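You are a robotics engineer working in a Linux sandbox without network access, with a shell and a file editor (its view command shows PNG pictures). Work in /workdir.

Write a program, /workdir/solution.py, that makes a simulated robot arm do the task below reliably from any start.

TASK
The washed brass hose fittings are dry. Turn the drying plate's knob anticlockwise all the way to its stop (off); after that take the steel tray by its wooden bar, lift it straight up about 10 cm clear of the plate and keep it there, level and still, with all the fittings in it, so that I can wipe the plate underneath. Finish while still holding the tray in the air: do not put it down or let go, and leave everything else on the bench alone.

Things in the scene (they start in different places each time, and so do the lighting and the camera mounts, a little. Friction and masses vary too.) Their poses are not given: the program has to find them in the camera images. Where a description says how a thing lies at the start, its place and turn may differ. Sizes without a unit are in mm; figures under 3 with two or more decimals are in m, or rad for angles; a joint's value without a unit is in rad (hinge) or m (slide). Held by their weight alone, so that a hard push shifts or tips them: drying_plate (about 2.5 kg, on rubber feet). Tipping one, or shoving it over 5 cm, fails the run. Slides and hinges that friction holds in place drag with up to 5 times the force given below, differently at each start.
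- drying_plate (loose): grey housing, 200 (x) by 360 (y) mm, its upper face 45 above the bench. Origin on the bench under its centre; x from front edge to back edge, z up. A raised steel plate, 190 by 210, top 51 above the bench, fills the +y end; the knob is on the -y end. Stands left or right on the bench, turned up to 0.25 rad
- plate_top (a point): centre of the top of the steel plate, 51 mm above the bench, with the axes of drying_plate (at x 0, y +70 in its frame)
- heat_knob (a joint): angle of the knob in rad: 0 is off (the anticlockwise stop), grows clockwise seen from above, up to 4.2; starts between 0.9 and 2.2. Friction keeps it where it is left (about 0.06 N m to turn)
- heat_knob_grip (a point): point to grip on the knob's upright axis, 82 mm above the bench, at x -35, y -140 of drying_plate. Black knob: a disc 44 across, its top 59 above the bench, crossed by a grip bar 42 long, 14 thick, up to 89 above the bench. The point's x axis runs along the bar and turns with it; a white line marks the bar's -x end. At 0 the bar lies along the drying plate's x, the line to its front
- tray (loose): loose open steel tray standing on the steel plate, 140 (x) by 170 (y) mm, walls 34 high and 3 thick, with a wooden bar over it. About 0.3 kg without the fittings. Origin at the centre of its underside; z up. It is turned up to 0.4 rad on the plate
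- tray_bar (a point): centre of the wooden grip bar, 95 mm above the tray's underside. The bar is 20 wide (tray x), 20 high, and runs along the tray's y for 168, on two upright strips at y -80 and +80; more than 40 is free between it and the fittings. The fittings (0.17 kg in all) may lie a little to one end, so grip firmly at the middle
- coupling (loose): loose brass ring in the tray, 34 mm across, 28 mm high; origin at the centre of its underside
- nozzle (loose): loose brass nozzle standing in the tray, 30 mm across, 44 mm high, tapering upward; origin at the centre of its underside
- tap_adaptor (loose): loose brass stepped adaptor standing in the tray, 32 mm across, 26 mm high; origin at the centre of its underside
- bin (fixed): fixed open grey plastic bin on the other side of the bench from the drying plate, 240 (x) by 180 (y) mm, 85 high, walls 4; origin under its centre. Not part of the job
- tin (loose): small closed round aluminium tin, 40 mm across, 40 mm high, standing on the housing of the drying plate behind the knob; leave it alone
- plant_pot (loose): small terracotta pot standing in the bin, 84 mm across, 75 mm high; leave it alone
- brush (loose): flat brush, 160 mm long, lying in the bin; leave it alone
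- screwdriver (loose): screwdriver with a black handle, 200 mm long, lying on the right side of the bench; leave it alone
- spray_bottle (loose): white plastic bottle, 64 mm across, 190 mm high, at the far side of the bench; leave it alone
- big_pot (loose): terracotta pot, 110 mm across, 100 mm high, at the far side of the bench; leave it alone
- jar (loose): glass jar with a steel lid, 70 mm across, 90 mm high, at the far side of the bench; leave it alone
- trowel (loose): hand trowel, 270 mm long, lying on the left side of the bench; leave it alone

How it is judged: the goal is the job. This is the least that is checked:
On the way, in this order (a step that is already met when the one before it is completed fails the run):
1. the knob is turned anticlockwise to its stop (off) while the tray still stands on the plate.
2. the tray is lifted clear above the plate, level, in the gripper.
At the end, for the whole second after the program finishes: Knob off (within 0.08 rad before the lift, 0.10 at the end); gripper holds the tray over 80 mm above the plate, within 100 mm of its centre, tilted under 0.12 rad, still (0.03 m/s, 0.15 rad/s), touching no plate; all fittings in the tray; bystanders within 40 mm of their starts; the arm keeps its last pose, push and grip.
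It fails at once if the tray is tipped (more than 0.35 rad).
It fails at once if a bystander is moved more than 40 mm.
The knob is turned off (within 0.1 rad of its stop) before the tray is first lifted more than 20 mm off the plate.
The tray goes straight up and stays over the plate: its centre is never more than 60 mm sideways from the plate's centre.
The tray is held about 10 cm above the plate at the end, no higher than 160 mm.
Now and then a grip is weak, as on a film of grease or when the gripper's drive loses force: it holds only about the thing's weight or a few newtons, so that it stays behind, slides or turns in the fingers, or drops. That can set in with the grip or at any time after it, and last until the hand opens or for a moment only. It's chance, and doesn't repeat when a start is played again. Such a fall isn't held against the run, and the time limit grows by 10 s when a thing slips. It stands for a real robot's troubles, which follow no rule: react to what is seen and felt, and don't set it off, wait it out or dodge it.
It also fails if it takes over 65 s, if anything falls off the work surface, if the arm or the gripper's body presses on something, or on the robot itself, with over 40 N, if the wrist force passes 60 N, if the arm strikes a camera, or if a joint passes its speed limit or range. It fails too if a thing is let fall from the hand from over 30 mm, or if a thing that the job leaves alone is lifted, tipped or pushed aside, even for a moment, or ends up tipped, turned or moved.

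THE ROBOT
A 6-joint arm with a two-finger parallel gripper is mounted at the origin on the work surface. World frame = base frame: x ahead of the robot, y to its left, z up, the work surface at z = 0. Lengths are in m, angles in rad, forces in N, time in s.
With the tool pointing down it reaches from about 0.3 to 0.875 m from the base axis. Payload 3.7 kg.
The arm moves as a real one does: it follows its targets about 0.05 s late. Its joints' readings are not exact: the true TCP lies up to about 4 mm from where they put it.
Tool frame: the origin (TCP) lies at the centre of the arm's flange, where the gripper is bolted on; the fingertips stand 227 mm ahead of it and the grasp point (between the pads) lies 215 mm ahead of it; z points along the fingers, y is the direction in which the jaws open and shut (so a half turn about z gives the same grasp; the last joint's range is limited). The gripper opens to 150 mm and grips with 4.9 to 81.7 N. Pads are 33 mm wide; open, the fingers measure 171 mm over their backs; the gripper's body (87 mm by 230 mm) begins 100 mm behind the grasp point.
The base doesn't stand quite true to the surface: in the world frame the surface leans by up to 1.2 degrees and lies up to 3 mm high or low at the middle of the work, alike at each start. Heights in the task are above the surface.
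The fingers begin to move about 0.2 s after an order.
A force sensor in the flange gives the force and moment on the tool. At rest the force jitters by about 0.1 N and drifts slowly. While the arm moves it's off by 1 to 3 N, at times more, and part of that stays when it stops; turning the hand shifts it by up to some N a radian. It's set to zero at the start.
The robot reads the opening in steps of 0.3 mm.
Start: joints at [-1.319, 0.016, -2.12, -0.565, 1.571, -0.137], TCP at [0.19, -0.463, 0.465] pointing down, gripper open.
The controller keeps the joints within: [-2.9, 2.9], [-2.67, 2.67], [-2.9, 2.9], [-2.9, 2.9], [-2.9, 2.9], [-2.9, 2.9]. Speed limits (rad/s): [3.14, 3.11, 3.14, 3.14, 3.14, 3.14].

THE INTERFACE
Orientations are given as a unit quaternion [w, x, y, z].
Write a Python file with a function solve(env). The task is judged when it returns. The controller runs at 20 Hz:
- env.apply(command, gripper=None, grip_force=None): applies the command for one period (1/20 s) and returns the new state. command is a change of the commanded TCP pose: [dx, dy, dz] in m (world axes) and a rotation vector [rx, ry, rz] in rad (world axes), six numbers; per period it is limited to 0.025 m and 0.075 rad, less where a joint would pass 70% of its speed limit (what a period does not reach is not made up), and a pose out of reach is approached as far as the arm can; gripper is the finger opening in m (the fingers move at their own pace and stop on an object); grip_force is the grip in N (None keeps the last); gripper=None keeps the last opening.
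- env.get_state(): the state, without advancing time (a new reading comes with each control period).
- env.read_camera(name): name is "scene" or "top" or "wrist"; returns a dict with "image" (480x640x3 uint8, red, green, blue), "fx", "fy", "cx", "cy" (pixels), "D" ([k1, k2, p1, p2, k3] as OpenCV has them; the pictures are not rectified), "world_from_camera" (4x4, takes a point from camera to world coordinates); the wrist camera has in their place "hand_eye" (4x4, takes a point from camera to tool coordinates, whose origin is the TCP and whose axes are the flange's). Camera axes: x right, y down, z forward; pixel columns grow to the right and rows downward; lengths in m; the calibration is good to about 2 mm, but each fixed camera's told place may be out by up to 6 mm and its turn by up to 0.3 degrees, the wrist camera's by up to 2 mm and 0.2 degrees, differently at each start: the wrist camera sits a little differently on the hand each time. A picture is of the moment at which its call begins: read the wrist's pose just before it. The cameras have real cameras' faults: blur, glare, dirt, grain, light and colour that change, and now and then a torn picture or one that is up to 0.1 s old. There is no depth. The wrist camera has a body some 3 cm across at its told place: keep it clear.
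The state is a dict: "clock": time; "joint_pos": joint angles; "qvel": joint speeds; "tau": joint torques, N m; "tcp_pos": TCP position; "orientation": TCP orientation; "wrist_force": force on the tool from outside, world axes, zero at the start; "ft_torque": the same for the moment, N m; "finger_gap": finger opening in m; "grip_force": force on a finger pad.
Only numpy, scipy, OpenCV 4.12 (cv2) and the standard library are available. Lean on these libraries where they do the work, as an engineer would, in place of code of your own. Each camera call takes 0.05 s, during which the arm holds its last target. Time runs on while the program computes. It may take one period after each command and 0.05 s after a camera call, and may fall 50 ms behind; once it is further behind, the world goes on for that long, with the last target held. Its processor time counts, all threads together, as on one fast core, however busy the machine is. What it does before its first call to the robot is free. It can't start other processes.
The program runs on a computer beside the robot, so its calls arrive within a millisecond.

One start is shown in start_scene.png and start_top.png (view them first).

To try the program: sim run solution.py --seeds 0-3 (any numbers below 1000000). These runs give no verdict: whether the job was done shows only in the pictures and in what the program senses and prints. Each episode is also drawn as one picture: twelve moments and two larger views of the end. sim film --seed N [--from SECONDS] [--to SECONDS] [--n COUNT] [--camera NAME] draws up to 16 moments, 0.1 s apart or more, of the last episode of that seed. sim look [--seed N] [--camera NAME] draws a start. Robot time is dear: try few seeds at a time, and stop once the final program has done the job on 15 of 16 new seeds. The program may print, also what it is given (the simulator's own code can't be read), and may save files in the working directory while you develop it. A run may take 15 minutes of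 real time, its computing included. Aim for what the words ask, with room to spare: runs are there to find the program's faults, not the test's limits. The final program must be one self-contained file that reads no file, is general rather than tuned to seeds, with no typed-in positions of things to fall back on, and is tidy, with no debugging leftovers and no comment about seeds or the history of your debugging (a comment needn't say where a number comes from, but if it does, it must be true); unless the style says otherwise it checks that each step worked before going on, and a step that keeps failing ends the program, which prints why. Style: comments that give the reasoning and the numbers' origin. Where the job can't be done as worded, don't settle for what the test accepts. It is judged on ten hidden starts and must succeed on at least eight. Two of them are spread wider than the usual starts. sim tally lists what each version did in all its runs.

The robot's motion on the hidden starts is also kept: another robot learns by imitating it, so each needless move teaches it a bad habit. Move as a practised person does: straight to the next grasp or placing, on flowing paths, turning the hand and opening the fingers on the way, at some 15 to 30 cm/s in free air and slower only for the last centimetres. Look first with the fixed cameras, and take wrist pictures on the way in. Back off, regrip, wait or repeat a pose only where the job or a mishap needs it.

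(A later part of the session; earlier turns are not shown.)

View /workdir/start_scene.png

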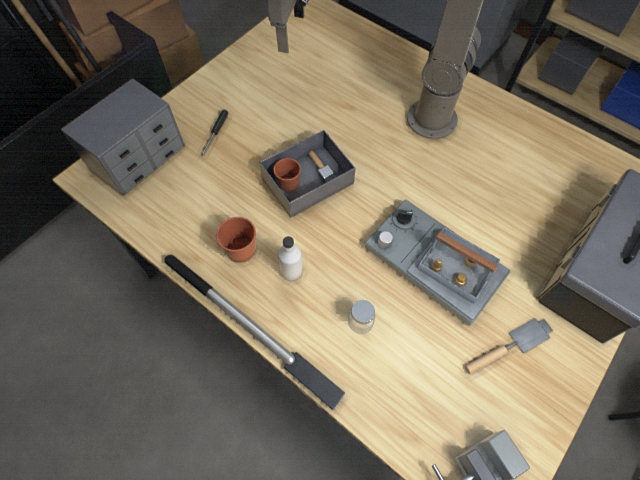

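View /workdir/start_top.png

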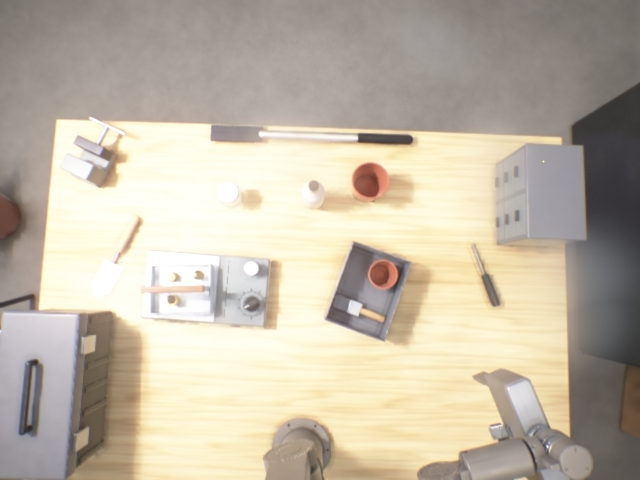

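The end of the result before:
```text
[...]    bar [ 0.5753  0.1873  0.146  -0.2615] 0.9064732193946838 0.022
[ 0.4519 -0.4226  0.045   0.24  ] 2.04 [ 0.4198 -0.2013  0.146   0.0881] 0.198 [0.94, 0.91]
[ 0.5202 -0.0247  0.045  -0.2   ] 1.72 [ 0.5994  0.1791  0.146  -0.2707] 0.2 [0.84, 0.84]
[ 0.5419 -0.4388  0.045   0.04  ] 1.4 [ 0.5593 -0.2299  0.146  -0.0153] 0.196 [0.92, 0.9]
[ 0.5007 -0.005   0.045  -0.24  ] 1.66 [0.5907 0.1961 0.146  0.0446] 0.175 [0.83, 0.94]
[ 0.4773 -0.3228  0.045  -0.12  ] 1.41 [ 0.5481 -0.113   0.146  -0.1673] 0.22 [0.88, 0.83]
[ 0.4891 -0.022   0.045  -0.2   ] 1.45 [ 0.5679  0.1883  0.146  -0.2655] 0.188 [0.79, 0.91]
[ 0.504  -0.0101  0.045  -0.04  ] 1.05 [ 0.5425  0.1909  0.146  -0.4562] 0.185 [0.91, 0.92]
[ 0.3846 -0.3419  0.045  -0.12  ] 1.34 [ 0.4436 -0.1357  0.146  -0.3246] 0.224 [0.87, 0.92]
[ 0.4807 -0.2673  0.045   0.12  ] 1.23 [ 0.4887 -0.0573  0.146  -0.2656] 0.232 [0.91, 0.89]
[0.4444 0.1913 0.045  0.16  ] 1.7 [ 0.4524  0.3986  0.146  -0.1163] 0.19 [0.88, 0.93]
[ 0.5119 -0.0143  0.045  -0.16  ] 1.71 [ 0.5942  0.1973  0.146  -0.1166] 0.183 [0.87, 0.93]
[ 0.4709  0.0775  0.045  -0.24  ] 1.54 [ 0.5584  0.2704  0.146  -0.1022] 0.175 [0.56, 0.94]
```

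```bash
cd /workdir; cat > go.sh <<'E'
cat solution.py harness.py $2 > dev.py; sim run dev.py --seeds $1
E
cat > show.py <<'E'
import pickle,sys,numpy as np
from scipy.spatial.transform import Rotation
np.set_printoptions(precision=4,suppress=True,linewidth=170)
log,shots=pickle.load(open(sys.argv[1],'rb')); a,b=map(float,sys.argv[2:4])
for c,g,s in log:
    if a<=s['clock']<=b:
        w,x,y,z=s['orientation']; R=Rotation.from_quat([x,y,z,w]).as_matrix()
        print('%.2f'%s['clock'],(s['tcp_pos']-[0,0,.215]),'%.3f'%np.arctan2(R[1,0],R[0,0]),'v%.2f w%.2f'%(np.linalg.norm(c[:3])*20,c[5]*20),s['wrist_force'].round(1),s['ft_torque'].round(2),'%.1f %.0f'%(s['finger_gap']*1e3,s['grip_force']),g if g is not None else '')
E
sh go.sh 0-1
```

```text
seed 0: ran (12.57 s, 0.07 s of it while the program computed)
  peaks (forces smoothed over 0.04 s; joint_speed as a share of its limit): {'wrist_N': 11.2, 'joint_speed': 0.51}
  printed:
      0.10 find_dial [ 0.5007 -0.005   0.045  -0.24  ]
      0.10 guess_knob 1.6585145473480225
      0.17 find_bar [0.5907 0.1961 0.146  0.0446]
      2.42 fit_dial [ 0.5085 -0.0023  0.0404 -0.241 ]
      2.42 read_knob 1.9441100728511809
      2.67 fit_dial [ 0.5082 -0.0036  0.0454 -0.2376]
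      2.67 read_knob 1.941360179185867
      3.92 take [ 5.4112 -4.888  -0.791 ]
      6.12 turn_to_stop True
      6.92 fit_dial [ 0.5057 -0.0047  0.0463 -0.2432]
      6.92 read_knob 2.88501877695322
      7.12 fit_dial [ 0.5056 -0.0047  0.0467 -0.2425]
      7.12 read_knob -0.001650903113186608
      8.43 fit_bar [0.6015 0.1982 0.1464 0.0482]
      8.68 fit_bar [0.6015 0.1982 0.1464 0.0435]
      9.82 take [ 2.4546 -0.8516  0.0329]
      11.28 movement [0. 0.]
    The knob is off and the tray is held above the plate.
    /workdir/data/run_214575231.pkl
seed 1: ran (11.52 s, 0.07 s of it while the program computed)
  peaks (forces smoothed over 0.04 s; joint_speed as a share of its limit): {'wrist_N': 12.59, 'joint_speed': 0.4}
  printed:
      0.10 find_dial [ 0.4519 -0.4226  0.045   0.24  ]
      0.10 guess_knob 2.0414500713348387
      0.17 find_bar [ 0.4198 -0.2013  0.146   0.0881]
      1.43 fit_dial [ 0.4549 -0.4272  0.0415  0.2302]
      1.43 read_knob 2.031428465545177
      1.68 fit_dial [ 0.4536 -0.4293  0.0503  0.2257]
      1.68 read_knob 2.0277909341454503
      2.92 take [-2.7991 -0.6226 -0.079 ]
      5.22 turn_to_stop True
      6.03 fit_dial [ 0.4512 -0.4281  0.0467  0.2253]
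      6.03 read_knob -0.030626072287559536
      7.38 fit_bar [ 0.4247 -0.2116  0.1513  0.1081]
      7.62 fit_bar [ 0.4245 -0.2132  0.1513  0.0893]
      8.78 take [-4.7668  9.1868  0.6289]
      10.22 movement [0.0035 0.0009]
    The knob is off and the tray is held above the plate.
    /workdir/data/run_214575948.pkl
seed 0 drawn, picture: /workdir/pics/film_20_0.png
seed 1 drawn, picture: /workdir/pics/film_20_1.png
2 run
```

View /workdir/pics/film_20_0.png

```bash
cd /workdir; python3 show.py data/run_214575231.pkl 1.8 12
```

```bash
cd /workdir; python3 show.py data/run_214575948.pkl 1 12; cat > shots.py <<'E'
import pickle,sys,cv2,numpy as np
R=[]
for f in sys.argv[1:]:
    log,sh=pickle.load(open(f,'rb'))
    for n,s,w in sh:
        if n=='wrist':
            im=cv2.resize(w['image'],(400,300),interpolation=cv2.INTER_AREA); cv2.putText(im,'%.2f'%s['clock'],(5,290),0,.7,(255,255,0),2); R.append(im)
    while len(R)%4: R.append(R[0]*0)
cv2.imwrite('a.png',np.vstack([np.hstack(R[i:i+4]) for i in range(0,len(R),4)])[...,::-1])
E
python3 shots.py data/run_214575231.pkl data/run_214575948.pkl
```

View /workdir/a.png

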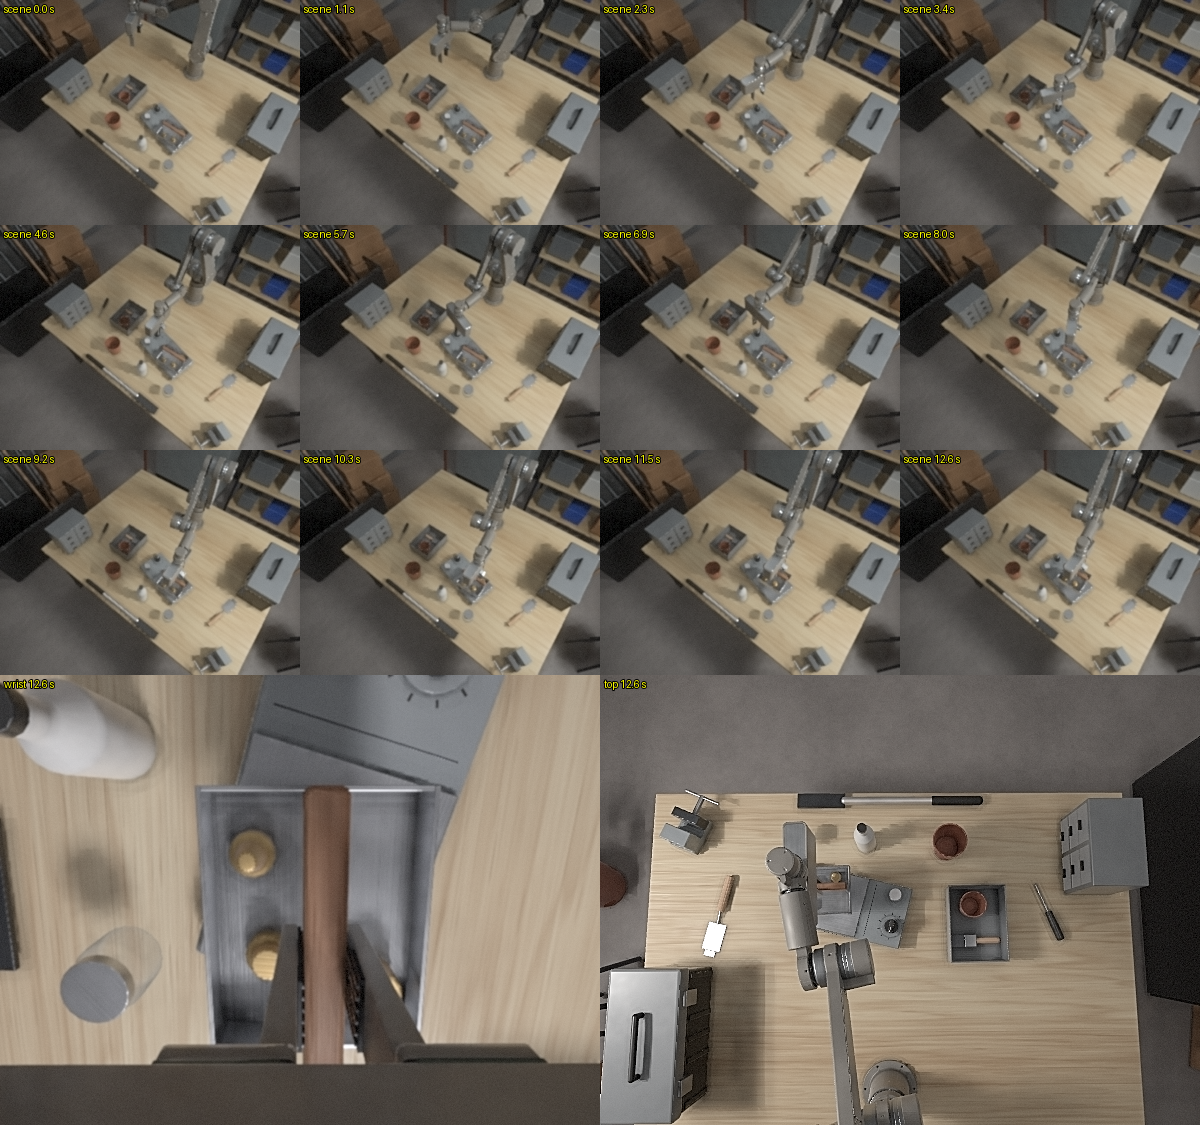

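```text
1.82 [ 0.415  -0.1291  0.2181] -1.704 v0.28 w-0.36 [ 3.4 -1.7  0.1] [-0.06 -0.11 -0.01] 65.9 0 
1.88 [ 0.4228 -0.1177  0.2169] -1.722 v0.28 w-0.36 [ 3.7 -1.9 -0.6] [-0.06 -0.11 -0.01] 65.9 0 
1.93 [ 0.4306 -0.1063  0.2158] -1.740 v0.28 w-0.36 [ 4.7 -1.6 -0.6] [-0.07 -0.12 -0.  ] 65.9 0 
1.98 [ 0.4384 -0.0949  0.2147] -1.758 v0.28 w-0.36 [ 3.7 -2.6 -0.2] [-0.06 -0.12 -0.  ] 65.9 0 
2.02 [ 0.4461 -0.0835  0.2136] -1.776 v0.28 w-0.36 [ 4.5 -1.6 -1.3] [-0.05 -0.13  0.  ] 65.9 0 
2.08 [ 0.4539 -0.072   0.2125] -1.794 v0.28 w-0.36 [ 3.2 -2.4 -0.4] [-0.07 -0.1  -0.01] 65.9 0 
2.12 [ 0.4617 -0.0606  0.2114] -1.812 v0.28 w-0.36 [ 2.8 -2.2 -0.8] [-0.08 -0.09 -0.01] 65.9 0 
2.17 [ 0.4695 -0.0492  0.2102] -1.830 v0.28 w-0.36 [ 2.8 -2.4 -0.4] [-0.08 -0.13 -0.01] 65.9 0 
2.23 [ 0.4773 -0.0379  0.2091] -1.847 v0.27 w-0.35 [ 3.1 -3.   0. ] [-0.09 -0.12 -0.01] 65.9 0 
2.27 [ 0.4848 -0.0268  0.208 ] -1.864 v0.24 w-0.31 [ 4.3 -1.6  0.3] [-0.03 -0.13 -0.01] 65.9 0 
2.33 [ 0.4915 -0.0171  0.2066] -1.878 v0.18 w-0.23 [ 5.  -1.4  0.1] [ 0.   -0.19 -0.01] 65.9 0 
2.38 [ 0.4966 -0.0098  0.2048] -1.887 v0.11 w-0.13 [ 4.1 -1.6 -0.1] [ 0.05 -0.2  -0.01] 65.9 0 
2.48 [ 0.5    -0.005   0.2008] -1.893 v0.07 w-0.10 [ 3.8 -2.7 -0.4] [-0.08 -0.09  0.01] 65.9 0 
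2.52 [ 0.5005 -0.0049  0.1996] -1.903 v0.07 w-0.36 [ 4.  -2.9  1. ] [-0.08 -0.15  0.02] 65.9 0 
2.58 [ 0.5011 -0.005   0.1969] -1.926 v0.08 w-0.79 [ 4.2 -3.2  1.2] [-0.1  -0.15  0.01] 65.9 0 
2.62 [ 0.502  -0.005   0.1928] -1.969 v0.09 w-1.10 [ 4.4 -3.6 -0.1] [-0.11 -0.11  0.01] 65.9 0 
2.73 [ 0.5036 -0.0047  0.1857] -2.026 v0.10 w-1.15 [ 4.1 -3.4 -1.4] [-0.14 -0.06  0.05] 65.9 0 0.04
2.77 [ 0.505  -0.0044  0.1836] -2.081 v0.13 w-1.10 [ 5.1 -3.1  0.3] [-0.12 -0.14  0.01] 65.9 0 
2.83 [ 0.5067 -0.004   0.1788] -2.132 v0.18 w-0.78 [ 5.3 -4.   2.4] [-0.15 -0.2  -0.01] 65.9 0 
2.88 [ 0.5079 -0.0037  0.1705] -2.166 v0.21 w-0.34 [ 6.5 -4.5  1.2] [-0.12 -0.23  0.  ] 65.9 0 
2.92 [ 0.5083 -0.0037  0.1595] -2.181 v0.21 w-0.03 [ 7.  -4.8  0. ] [-0.16 -0.22  0.  ] 62.2 0 
2.98 [ 0.5082 -0.0037  0.1476] -2.183 v0.21 w0.02 [ 5.9 -4.2 -0.4] [-0.12 -0.18  0.01] 55.2 0 
3.02 [ 0.5079 -0.0036  0.1361] -2.183 v0.21 w0.02 [ 5.6 -5.6  0.5] [-0.16 -0.17  0.02] 47.0 0 
3.08 [ 0.5077 -0.0036  0.1252] -2.182 v0.20 w0.02 [ 5.6 -3.7  0.2] [-0.14 -0.17  0.02] 42.4 0 
3.12 [ 0.5076 -0.0037  0.115 ] -2.181 v0.16 w0.01 [ 5.6 -4.9 -1.4] [-0.16 -0.18  0.01] 40.9 0 
3.17 [ 0.5075 -0.0037  0.1062] -2.181 v0.09 w0.01 [ 5.1 -4.5 -1.8] [-0.15 -0.16  0.02] 40.3 0 
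3.23 [ 0.5074 -0.0038  0.1004] -2.180 v0.05 w0.00 [ 5.2 -5.2 -0.8] [-0.16 -0.17  0.02] 40.0 0 
3.27 [ 0.5075 -0.0038  0.0979] -2.180 v0.06 w0.00 [ 5.1 -4.2 -0.2] [-0.14 -0.15  0.02] 40.0 0 
3.33 [ 0.5079 -0.0039  0.0971] -2.180 v0.07 w0.00 [ 5.5 -4.8  0.1] [-0.14 -0.18  0.02] 40.0 0 
3.38 [ 0.5083 -0.0039  0.0955] -2.180 v0.07 w0.00 [ 5.1 -5.1  0.5] [-0.16 -0.2   0.01] 40.0 0 
3.42 [ 0.5084 -0.0039  0.0927] -2.180 v0.07 w0.00 [ 5.  -4.8  0.3] [-0.15 -0.18  0.01] 40.0 0 
3.48 [ 0.5083 -0.0039  0.089 ] -2.180 v0.06 w0.00 [ 5.1 -4.   0.3] [-0.15 -0.17  0.02] 40.0 0 
3.52 [ 0.5082 -0.0039  0.0852] -2.180 v0.05 w0.00 [ 5.8 -4.  -0.8] [-0.13 -0.17  0.02] 40.0 0 0.0
3.58 [ 0.5081 -0.0039  0.082 ] -2.179 v0.02 w0.00 [ 5.2 -4.5 -1. ] [-0.13 -0.15  0.01] 40.0 0 
3.62 [ 0.508  -0.0039  0.0802] -2.179 v0.00 w0.00 [ 5.3 -5.2 -1.8] [-0.16 -0.16  0.01] 40.0 0 
3.67 [ 0.508  -0.0039  0.08  ] -2.179 v0.00 w0.00 [ 5.3 -4.7 -0.6] [-0.15 -0.17  0.02] 40.0 0 
3.73 [ 0.508  -0.0039  0.0801] -2.179 v0.00 w0.00 [ 5.4 -4.9 -0.8] [-0.16 -0.2   0.01] 36.3 0 
3.77 [ 0.508  -0.0039  0.0802] -2.179 v0.00 w0.00 [ 5.6 -4.9 -0.7] [-0.16 -0.2   0.02] 29.0 0 
3.83 [ 0.508  -0.0039  0.0804] -2.179 v0.00 w0.00 [ 5.5 -5.  -0.7] [-0.15 -0.19  0.02] 20.7 0 
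3.88 [ 0.508  -0.0038  0.0805] -2.179 v0.00 w0.00 [ 0.5 -2.8  1.9] [0.14 0.62 0.11] 13.7 45 
3.92 [ 0.508  -0.0039  0.0806] -2.179 v0.00 w0.00 [ 1.8 -2.6 -2.2] [0.25 0.47 0.09] 13.7 45 
3.98 [ 0.5079 -0.0038  0.0806] -2.179 v0.00 w0.02 [ 2.9 -2.7 -3.1] [0.23 0.21 0.06] 13.7 45 
4.03 [ 0.5079 -0.0039  0.0806] -2.177 v0.00 w0.19 [ 2.8 -2.1 -3.1] [ 0.24  0.22 -0.28] 13.7 45 
4.08 [ 0.5079 -0.0039  0.0806] -2.165 v0.00 w0.48 [ 2.5 -2.1 -2.4] [ 0.28  0.34 -0.29] 13.7 45 
4.12 [ 0.5079 -0.0038  0.0806] -2.138 v0.00 w0.82 [ 2.3 -2.7 -1.7] [ 0.32  0.45 -0.31] 13.7 45 
4.17 [ 0.5079 -0.0038  0.0805] -2.095 v0.00 w1.11 [ 1.1 -1.2 -0.3] [ 0.44  0.62 -0.3 ] 13.7 45 
4.22 [ 0.5078 -0.0038  0.0806] -2.039 v0.00 w1.28 [ 1.6 -1.4 -0.1] [ 0.44  0.65 -0.3 ] 13.7 45 
4.28 [ 0.5078 -0.0038  0.0806] -1.976 v0.00 w1.30 [ 1.  -0.6 -0.7] [ 0.32  0.61 -0.31] 13.7 45 
4.33 [ 0.5077 -0.0037  0.0806] -1.912 v0.00 w1.30 [-0.8 -0.5 -1.2] [ 0.23  0.67 -0.3 ] 13.7 45 
4.38 [ 0.5076 -0.0037  0.0806] -1.847 v0.00 w1.30 [-0.4  0.  -0.5] [ 0.11  0.61 -0.3 ] 13.7 45 
4.42 [ 0.5076 -0.0037  0.0806] -1.782 v0.00 w1.30 [ 0.3 -0.2 -1.1] [ 0.08  0.43 -0.3 ] 13.7 45 
4.47 [ 0.5075 -0.0036  0.0806] -1.717 v0.00 w1.30 [ 0.9  0.3 -1.8] [ 0.02  0.35 -0.3 ] 13.7 45 
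4.53 [ 0.5074 -0.0036  0.0806] -1.653 v0.00 w1.30 [ 0.2  0.  -1.3] [-0.06  0.39 -0.31] 13.7 45 
4.58 [ 0.5073 -0.0035  0.0806] -1.588 v0.00 w1.30 [-0.7  0.  -1.9] [-0.09  0.47 -0.31] 13.7 45 
4.62 [ 0.5072 -0.0035  0.0806] -1.523 v0.00 w1.30 [-0.8 -0.8 -1.3] [-0.17  0.46 -0.32] 13.7 45 
4.67 [ 0.5071 -0.0034  0.0806] -1.458 v0.00 w1.30 [-1.3 -0.3 -1.6] [-0.2   0.38 -0.31] 13.7 45 
4.72 [ 0.507  -0.0034  0.0806] -1.393 v0.00 w1.30 [-1.4 -0.3 -2.2] [-0.3   0.31 -0.31] 13.7 45 
4.78 [ 0.5069 -0.0034  0.0806] -1.329 v0.00 w1.30 [-1.8 -1.4 -2.3] [-0.39  0.2  -0.3 ] 13.7 45 
4.83 [ 0.5068 -0.0033  0.0806] -1.264 v0.00 w1.30 [-1.3 -0.7 -3.3] [-0.46  0.12 -0.32] 13.7 45 
4.88 [ 0.5067 -0.0033  0.0806] -1.199 v0.00 w1.30 [-1.9 -1.2 -3.3] [-0.53  0.07 -0.29] 13.7 45 
4.92 [ 0.5066 -0.0033  0.0806] -1.134 v0.00 w1.30 [-1.9 -0.5 -2.8] [-0.59  0.04 -0.3 ] 13.7 45 
4.97 [ 0.5065 -0.0033  0.0806] -1.069 v0.00 w1.30 [-2.7 -2.  -3.4] [-0.71  0.01 -0.3 ] 13.7 45 
5.03 [ 0.5064 -0.0032  0.0806] -1.005 v0.00 w1.30 [-2.3 -2.  -3.3] [-0.8  -0.14 -0.3 ] 13.7 45 
5.08 [ 0.5063 -0.0032  0.0806] -0.940 v0.00 w1.30 [-2.6 -3.1 -4.2] [-0.89 -0.26 -0.3 ] 13.7 45 
5.12 [ 0.5062 -0.0032  0.0806] -0.875 v0.00 w1.30 [-3.5 -2.8 -4.7] [-0.96 -0.36 -0.29] 13.7 45 
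5.17 [ 0.5061 -0.0032  0.0806] -0.810 v0.00 w1.30 [-3.3 -4.2 -4.5] [-1.05 -0.46 -0.28] 13.7 45 
5.22 [ 0.506  -0.0032  0.0806] -0.745 v0.00 w1.30 [-1.2 -4.  -5. ] [-1.15 -0.71 -0.28] 13.7 45 
5.28 [ 0.5058 -0.0032  0.0806] -0.680 v0.00 w1.30 [-1.9 -4.6 -6.6] [-1.26 -0.89 -0.27] 13.7 45 
5.33 [ 0.5057 -0.0032  0.0806] -0.616 v0.00 w1.28 [-2.2 -4.3 -8.6] [-1.35 -0.99 -0.27] 13.7 45 
5.38 [ 0.5056 -0.0032  0.0806] -0.553 v0.00 w1.18 [-1.4 -4.8 -8. ] [-1.46 -1.24 -0.26] 13.7 45 
5.42 [ 0.5055 -0.0032  0.0806] -0.496 v0.00 w0.97 [-1.6 -6.  -9.8] [-1.49 -1.32 -0.26] 13.7 45 
5.47 [ 0.5053 -0.0032  0.0806] -0.450 v0.01 w0.71 [-1.8 -5.6 -9.4] [-1.46 -1.33 -0.25] 13.7 45 
5.53 [ 0.5052 -0.0031  0.0806] -0.416 v0.00 w0.49 [-1.6 -6.2 -9.2] [-1.4  -1.36 -0.25] 13.7 45 
5.58 [ 0.505  -0.0031  0.0806] -0.392 v0.00 w0.32 [-1.7 -5.9 -8.9] [-1.47 -1.38 -0.25] 13.7 45 
5.62 [ 0.5049 -0.0031  0.0806] -0.375 v0.00 w0.30 [-2.9 -6.  -7.4] [-1.55 -1.17 -0.24] 13.7 45 
5.67 [ 0.5048 -0.0031  0.0806] -0.360 v0.00 w0.30 [-2.4 -6.7 -5.8] [-1.55 -1.09 -0.25] 13.7 45 
5.72 [ 0.5047 -0.0031  0.0806] -0.345 v0.00 w0.30 [-1.4 -7.4 -5.8] [-1.59 -1.27 -0.26] 13.7 45 
5.78 [ 0.5046 -0.0031  0.0806] -0.329 v0.00 w0.30 [-1.8 -7.  -6.6] [-1.62 -1.38 -0.25] 13.7 45 
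5.83 [ 0.5045 -0.0031  0.0806] -0.314 v0.00 w0.30 [-1.8 -7.  -6.7] [-1.64 -1.4  -0.24] 13.7 45 
5.88 [ 0.5044 -0.0031  0.0806] -0.299 v0.00 w0.30 [-1.2 -7.3 -5.9] [-1.65 -1.46 -0.25] 13.7 45 
5.92 [ 0.5043 -0.0031  0.0806] -0.284 v0.00 w0.30 [-1.2 -7.8 -5.3] [-1.72 -1.46 -0.25] 13.7 45 
5.97 [ 0.5042 -0.0031  0.0806] -0.269 v0.00 w0.30 [-1.3 -7.5 -4.8] [-1.6  -1.51 -0.25] 13.7 45 
6.03 [ 0.5042 -0.0031  0.0806] -0.254 v0.00 w0.30 [-1.3 -6.1 -5.3] [-1.45 -1.6  -0.25] 13.7 45 
6.08 [ 0.5041 -0.0031  0.0806] -0.239 v0.00 w0.30 [-0.7 -5.8 -5.9] [-1.39 -1.73 -0.38] 13.7 45 
6.12 [ 0.504  -0.0032  0.0806] -0.225 v0.00 w0.30 [-0.7 -6.  -5.7] [-1.33 -1.72 -0.86] 13.7 45 
6.17 [ 0.504  -0.0032  0.0806] -0.215 v0.00 w0.00 [-0.7 -5.9 -4.4] [-1.28 -1.69 -1.16] 14.0 45 0.066
6.22 [ 0.5039 -0.0032  0.0806] -0.214 v0.00 w0.00 [-0.6 -6.  -4.9] [-1.27 -1.66 -1.19] 14.0 45 
6.28 [ 0.5039 -0.0032  0.0806] -0.214 v0.00 w0.00 [-0.5 -5.8 -4.6] [-1.26 -1.67 -1.19] 14.0 45 
6.33 [ 0.5039 -0.0032  0.0806] -0.214 v0.00 w0.00 [-0.5 -6.  -4.6] [-1.26 -1.66 -1.19] 14.0 45 
6.38 [ 0.5037 -0.003   0.0803] -0.210 v0.00 w0.00 [-6.3 -2.  -0.3] [-0.06  0.21  0.05] 17.7 0 
6.42 [ 0.5034 -0.0029  0.08  ] -0.209 v0.00 w0.00 [-7.3 -2.2 -0.2] [-0.06  0.24  0.04] 25.0 0 
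6.47 [ 0.5031 -0.0029  0.0796] -0.209 v0.00 w0.00 [-7.2 -1.7  0.2] [-0.05  0.23  0.05] 33.2 0 
6.53 [ 0.503  -0.0029  0.0792] -0.209 v0.04 w0.00 [-6.9 -2.7 -0.6] [-0.08  0.2   0.05] 41.8 0 
6.58 [ 0.5025 -0.0028  0.0794] -0.210 v0.10 w0.00 [-7.4 -1.8 -1.8] [-0.04  0.23  0.06] 50.6 0 
6.62 [ 0.5021 -0.0028  0.0827] -0.210 v0.18 w0.00 [-7.9 -1.9 -2.4] [-0.05  0.25  0.06] 59.2 0 
6.67 [ 0.5019 -0.0027  0.0904] -0.210 v0.24 w0.00 [-7.7 -1.8 -2.5] [-0.04  0.26  0.06] 63.7 0 
6.72 [ 0.502  -0.0027  0.1023] -0.210 v0.28 w0.00 [-6.7 -2.1 -1.8] [-0.05  0.24  0.05] 65.3 0 
6.78 [ 0.5022 -0.0028  0.1172] -0.210 v0.28 w0.00 [-7.7 -2.1 -1.2] [-0.05  0.23  0.07] 65.6 0 
6.83 [ 0.5024 -0.0028  0.1331] -0.210 v0.28 w0.00 [-5.8 -2.2 -0.3] [-0.05  0.2   0.06] 65.9 0 
6.88 [ 0.5025 -0.0028  0.1485] -0.210 v0.28 w0.00 [-6.6 -2.1  0.9] [-0.05  0.22  0.05] 65.9 0 
6.97 [ 0.5029 -0.0028  0.1705] -0.210 v0.28 w0.00 [-5.7 -1.8  0.9] [-0.07  0.04  0.06] 65.9 0 
7.03 [ 0.5023 -0.0027  0.1758] -0.210 v0.28 w0.00 [-7.6 -2.9 -4.3] [-0.07  0.3   0.04] 65.9 0 
7.08 [ 0.502  -0.0027  0.1871] -0.210 v0.24 w0.00 [-7.8 -1.7 -1.1] [-0.04  0.29  0.05] 65.9 0 
7.17 [ 0.503  -0.0028  0.2085] -0.210 v0.18 w-0.02 [-5.9 -1.5  1.7] [-0.06  0.06  0.06] 65.9 0 
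7.22 [ 0.5028 -0.0025  0.2117] -0.213 v0.11 w-0.18 [-7.5 -2.3 -1.7] [-0.1   0.31  0.05] 65.9 0 
7.28 [ 0.5032 -0.0011  0.2161] -0.225 v0.09 w-0.46 [-7.6 -3.2 -0.8] [-0.15  0.3   0.06] 65.9 0 
7.33 [0.5049 0.0023 0.2199] -0.252 v0.13 w-0.79 [-6.9 -3.1  0.1] [-0.18  0.26  0.07] 65.9 0 
7.38 [0.5074 0.0081 0.2217] -0.294 v0.18 w-1.07 [-6.8 -2.8  0.1] [-0.15  0.27  0.06] 65.9 0 
7.42 [0.5108 0.0162 0.2225] -0.349 v0.21 w-1.23 [-7.6 -1.5 -0.7] [-0.12  0.25  0.04] 65.9 0 
7.47 [0.5149 0.0256 0.2232] -0.409 v0.21 w-1.25 [-6.5 -0.9 -0.4] [-0.04  0.21  0.04] 65.9 0 
7.53 [0.5192 0.0355 0.2244] -0.470 v0.21 w-1.25 [-5.4 -0.5 -0.4] [-0.01  0.17  0.03] 65.9 0 
7.58 [0.5236 0.0453 0.2258] -0.532 v0.21 w-1.25 [-4.7 -0.3 -1.8] [-0.01  0.17  0.02] 65.9 0 
7.62 [0.5278 0.0549 0.2272] -0.595 v0.21 w-1.25 [-5.4 -0.2 -1.7] [-0.    0.16  0.03] 65.9 0 
7.67 [0.532  0.0644 0.2287] -0.657 v0.21 w-1.25 [-5.9 -0.3 -0.8] [-0.    0.17  0.03] 65.9 0 
7.72 [0.5362 0.0739 0.2302] -0.720 v0.21 w-1.25 [-4.8  0.6 -1.5] [0.   0.13 0.02] 65.9 0 
7.78 [0.5404 0.0834 0.2316] -0.782 v0.21 w-1.25 [-3.9  0.7 -0.5] [0.04 0.12 0.02] 65.9 0 
7.83 [0.5446 0.0928 0.2331] -0.845 v0.21 w-1.25 [-3.1  0.8 -0.9] [0.01 0.13 0.01] 65.9 0 
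7.88 [0.5488 0.1023 0.2346] -0.908 v0.21 w-1.25 [-2.5  0.9  0.3] [0.02 0.09 0.01] 65.9 0 
7.92 [0.553  0.1117 0.2361] -0.970 v0.21 w-1.25 [-2.5  0.7 -0. ] [-0.02  0.08  0.  ] 65.9 0 
7.97 [0.5572 0.1212 0.2375] -1.033 v0.21 w-1.25 [-2.2 -0.3 -0.6] [0.01 0.04 0.  ] 65.9 0 
8.03 [0.5614 0.1306 0.239 ] -1.096 v0.21 w-1.25 [-1.3  0.4 -1.5] [0.02 0.04 0.01] 65.9 0 
8.07 [0.5656 0.1401 0.2405] -1.158 v0.21 w-1.25 [-0.4  1.3 -1. ] [0.02 0.02 0.  ] 65.9 0 
8.12 [0.5697 0.1495 0.2419] -1.221 v0.21 w-1.25 [-1.1  0.3  0.2] [ 0.02  0.   -0.  ] 65.9 0 
8.18 [0.5739 0.1589 0.2434] -1.284 v0.21 w-1.25 [-0.7  0.4 -0.2] [-0.01 -0.   -0.01] 65.9 0 
8.22 [0.5781 0.1684 0.2449] -1.346 v0.21 w-1.23 [-0.1  0.1  0.6] [ 0.01 -0.   -0.  ] 65.9 0 
8.28 [0.5822 0.1775 0.2463] -1.406 v0.18 w-1.07 [ 1.7 -0.1  0.2] [ 0.03 -0.06 -0.01] 65.9 0 
8.32 [0.5858 0.1857 0.2473] -1.456 v0.13 w-0.79 [ 2.1 -2.   1.2] [ 0.04 -0.1  -0.03] 65.9 0 
8.38 [0.5886 0.1918 0.2472] -1.492 v0.08 w-0.46 [ 1.8 -0.5  0.4] [ 0.1  -0.12 -0.02] 65.9 0 
8.47 [0.5903 0.1958 0.2439] -1.514 v0.06 w-0.18 [ 1.9 -1.2 -0.1] [-0.04 -0.05  0.01] 65.9 0 
8.53 [0.5907 0.196  0.2424] -1.524 v0.07 w-0.02 [ 1.8 -0.5  0.2] [-0.03 -0.05 -0.  ] 65.9 0 
8.57 [0.5915 0.1962 0.2397] -1.525 v0.08 w0.01 [ 1.7 -1.1 -0.1] [-0.02 -0.04  0.  ] 65.9 0 
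8.62 [0.5931 0.1965 0.236 ] -1.525 v0.09 w0.02 [ 1.6 -1.9 -0.3] [-0.03 -0.04 -0.01] 65.9 0 
8.72 [0.5963 0.1972 0.2292] -1.524 v0.09 w0.02 [ 1.7 -0.8  0. ] [-0.03  0.02 -0.  ] 65.9 0 0.046
8.78 [0.5983 0.1976 0.2273] -1.523 v0.12 w0.01 [ 3.  -0.9  0.9] [-0.02 -0.06  0.01] 65.9 0 
8.82 [0.6006 0.1981 0.2235] -1.523 v0.17 w-0.01 [ 2.3 -0.2  0.7] [-0.01 -0.11  0.01] 65.9 0 
8.88 [0.6021 0.1983 0.2162] -1.523 v0.22 w-0.01 [ 2.5 -0.4  0.7] [ 0.01 -0.14 -0.01] 65.9 0 
8.93 [0.6024 0.1983 0.2053] -1.523 v0.22 w-0.02 [ 2.1 -0.8  1.6] [-0.   -0.14 -0.  ] 62.2 0 
8.97 [0.602  0.1982 0.1928] -1.524 v0.22 w-0.02 [ 2.5 -2.   0.9] [-0.03 -0.09 -0.02] 55.2 0 
9.03 [0.6016 0.1982 0.1805] -1.525 v0.21 w-0.02 [ 1.7 -1.4 -0.1] [-0.03 -0.05 -0.  ] 49.1 0 
9.07 [0.6014 0.1981 0.1694] -1.525 v0.15 w-0.01 [ 2.  -1.5 -0.8] [-0.04 -0.07 -0.01] 47.3 0 
9.12 [0.6013 0.1981 0.1607] -1.526 v0.09 w-0.00 [ 2.2 -0.6 -0.9] [-0.01 -0.07 -0.01] 46.4 0 
9.18 [0.6013 0.1981 0.1551] -1.526 v0.06 w-0.00 [ 2.1 -0.6 -1.1] [-0.01 -0.06  0.01] 46.1 0 
9.22 [0.6015 0.1981 0.1526] -1.526 v0.07 w-0.00 [ 1.3 -1.1 -0.5] [-0.03 -0.05 -0.  ] 46.1 0 
9.28 [0.6018 0.1982 0.1514] -1.527 v0.07 w0.00 [ 2.1 -0.5  1.3] [-0.01 -0.09 -0.  ] 46.1 0 
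9.32 [0.6019 0.1982 0.1496] -1.527 v0.07 w0.00 [ 2.5 -0.4  0.7] [-0.01 -0.09 -0.  ] 46.1 0 
9.38 [0.6019 0.1982 0.1468] -1.527 v0.06 w0.00 [ 2.5 -0.5  0.2] [ 0.   -0.08 -0.  ] 46.1 0 
9.43 [0.6017 0.1981 0.1434] -1.527 v0.05 w0.00 [ 1.6 -0.9  0.2] [-0.03 -0.05 -0.02] 46.1 0 0.0
9.47 [0.6016 0.198  0.1404] -1.527 v0.02 w0.00 [ 2.8 -1.5 -0.6] [-0.04 -0.09 -0.  ] 46.1 0 
9.53 [0.6015 0.198  0.1385] -1.527 v0.00 w0.00 [ 2.6 -0.9 -1.2] [-0.03 -0.07  0.  ] 46.1 0 
9.57 [0.6015 0.198  0.1382] -1.527 v0.00 w0.00 [ 2.3 -1.  -0.4] [-0.04 -0.07 -0.  ] 46.1 0 
9.62 [0.6015 0.198  0.1383] -1.527 v0.00 w0.00 [ 2.5 -0.9  0. ] [-0.02 -0.09 -0.  ] 42.1 0 
9.68 [0.6015 0.198  0.1383] -1.527 v0.00 w0.00 [ 2.  -1.3 -0.2] [-0.04 -0.07  0.  ] 35.1 0 
9.72 [0.6015 0.198  0.1383] -1.527 v0.00 w0.00 [ 2.1 -1.2 -0.3] [-0.03 -0.08 -0.  ] 26.8 0 
9.78 [0.6015 0.198  0.1383] -1.527 v0.00 w0.00 [ 2.3 -1.6 -0.3] [-0.1  -0.18  0.01] 19.5 70 
9.82 [0.6015 0.198  0.1383] -1.527 v0.00 w0.00 [ 1.9 -1.6 -0.8] [-0.07 -0.11  0.  ] 19.5 70 
9.93 [0.6015 0.198  0.1383] -1.527 v0.00 w0.00 [ 2.6 -1.3 -2.7] [-0.03 -0.24 -0.  ] 19.5 70 
9.97 [0.6015 0.1979 0.1383] -1.527 v0.01 w0.00 [ 2.  -1.4 -4. ] [-0.05 -0.13 -0.01] 19.5 70 
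10.03 [0.6013 0.1979 0.1386] -1.527 v0.03 w0.00 [ 1.8 -0.9 -5.6] [-0.05 -0.08 -0.01] 19.5 70 
10.07 [0.6012 0.1979 0.1395] -1.527 v0.05 w0.00 [ 2.  -0.4 -5.8] [-0.05 -0.05 -0.01] 19.5 70 
10.12 [0.6011 0.1979 0.1418] -1.527 v0.08 w0.00 [ 2.8  0.3 -6.3] [-0.03 -0.06  0.01] 19.5 70 
10.18 [0.6012 0.1979 0.1458] -1.527 v0.10 w0.00 [ 2.2 -0.8 -6.5] [-0.07 -0.06 -0.01] 19.5 70 
10.22 [0.6013 0.1979 0.1514] -1.527 v0.12 w0.00 [ 1.4 -0.6 -6. ] [-0.06 -0.07 -0.01] 19.5 70 
10.28 [0.6014 0.1979 0.158 ] -1.527 v0.13 w0.00 [ 1.8 -1.8 -5.5] [-0.06 -0.08 -0.  ] 19.5 70 
10.32 [0.6015 0.198  0.165 ] -1.527 v0.13 w0.00 [ 2.6 -0.5 -4.8] [-0.03 -0.08  0.  ] 19.5 70 
10.38 [0.6015 0.198  0.172 ] -1.527 v0.13 w0.00 [ 2.3 -0.5 -5.3] [-0.01 -0.08  0.  ] 19.5 70 
10.43 [0.6015 0.198  0.1788] -1.527 v0.13 w0.00 [ 2.7 -0.4 -4.7] [-0.03 -0.08  0.  ] 19.5 70 
10.47 [0.6014 0.1979 0.1852] -1.527 v0.13 w0.00 [ 2.8 -0.2 -4.8] [-0.01 -0.07  0.01] 19.5 70 
10.53 [0.6014 0.1979 0.1916] -1.527 v0.13 w0.00 [ 1.7 -1.3 -4.8] [-0.04 -0.03 -0.01] 19.5 70 
10.57 [0.6014 0.1979 0.1979] -1.527 v0.13 w0.00 [ 2.1 -1.  -4.6] [-0.02 -0.07  0.  ] 19.5 70 
10.62 [0.6014 0.1979 0.2043] -1.527 v0.13 w0.00 [ 2.7 -1.3 -4.7] [-0.05 -0.06 -0.01] 19.5 70 
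10.68 [0.6013 0.1979 0.2106] -1.527 v0.13 w0.00 [ 2.3 -1.  -4.5] [-0.03 -0.05 -0.  ] 19.5 70 
10.72 [0.6013 0.1979 0.217 ] -1.527 v0.13 w0.00 [ 2.5 -1.  -4.5] [-0.03 -0.07 -0.  ] 19.5 70 
10.78 [0.6013 0.1979 0.2233] -1.527 v0.12 w0.00 [ 1.3 -1.2 -4.3] [-0.04 -0.04 -0.  ] 19.5 70 
10.82 [0.6013 0.1979 0.2294] -1.527 v0.10 w0.00 [ 1.9 -1.7 -4.4] [-0.04 -0.07 -0.  ] 19.5 70 
10.88 [0.6014 0.1979 0.2347] -1.527 v0.08 w0.00 [ 1.6 -0.9 -4.4] [-0.02 -0.05  0.01] 19.5 70 
10.93 [0.6014 0.198  0.2387] -1.527 v0.05 w0.00 [ 2.2 -1.2 -4.9] [-0.02 -0.06 -0.01] 19.5 70 
10.97 [0.6014 0.198  0.2411] -1.527 v0.03 w0.00 [ 2.7 -1.  -4.4] [-0.03 -0.09 -0.01] 19.5 70 
11.03 [0.6015 0.1979 0.2421] -1.527 v0.01 w0.00 [ 2.6 -0.8 -4.7] [-0.03 -0.07 -0.  ] 19.5 70 
11.07 [0.6014 0.1979 0.2419] -1.527 v0.00 w0.00 [ 1.9 -0.8 -6.2] [-0.06 -0.02 -0.01] 19.5 70 
11.12 [0.6014 0.1979 0.2418] -1.527 v0.00 w0.00 [ 2.1 -1.1 -5.8] [-0.04 -0.05 -0.01] 19.5 70 
11.18 [0.6014 0.1979 0.2418] -1.527 v0.00 w0.00 [ 1.9 -1.1 -5.8] [-0.03 -0.06 -0.01] 19.5 70 
11.22 [0.6014 0.1979 0.2418] -1.527 v0.00 w0.00 [ 2.2 -1.  -5.7] [-0.04 -0.05 -0.01] 19.5 70
```

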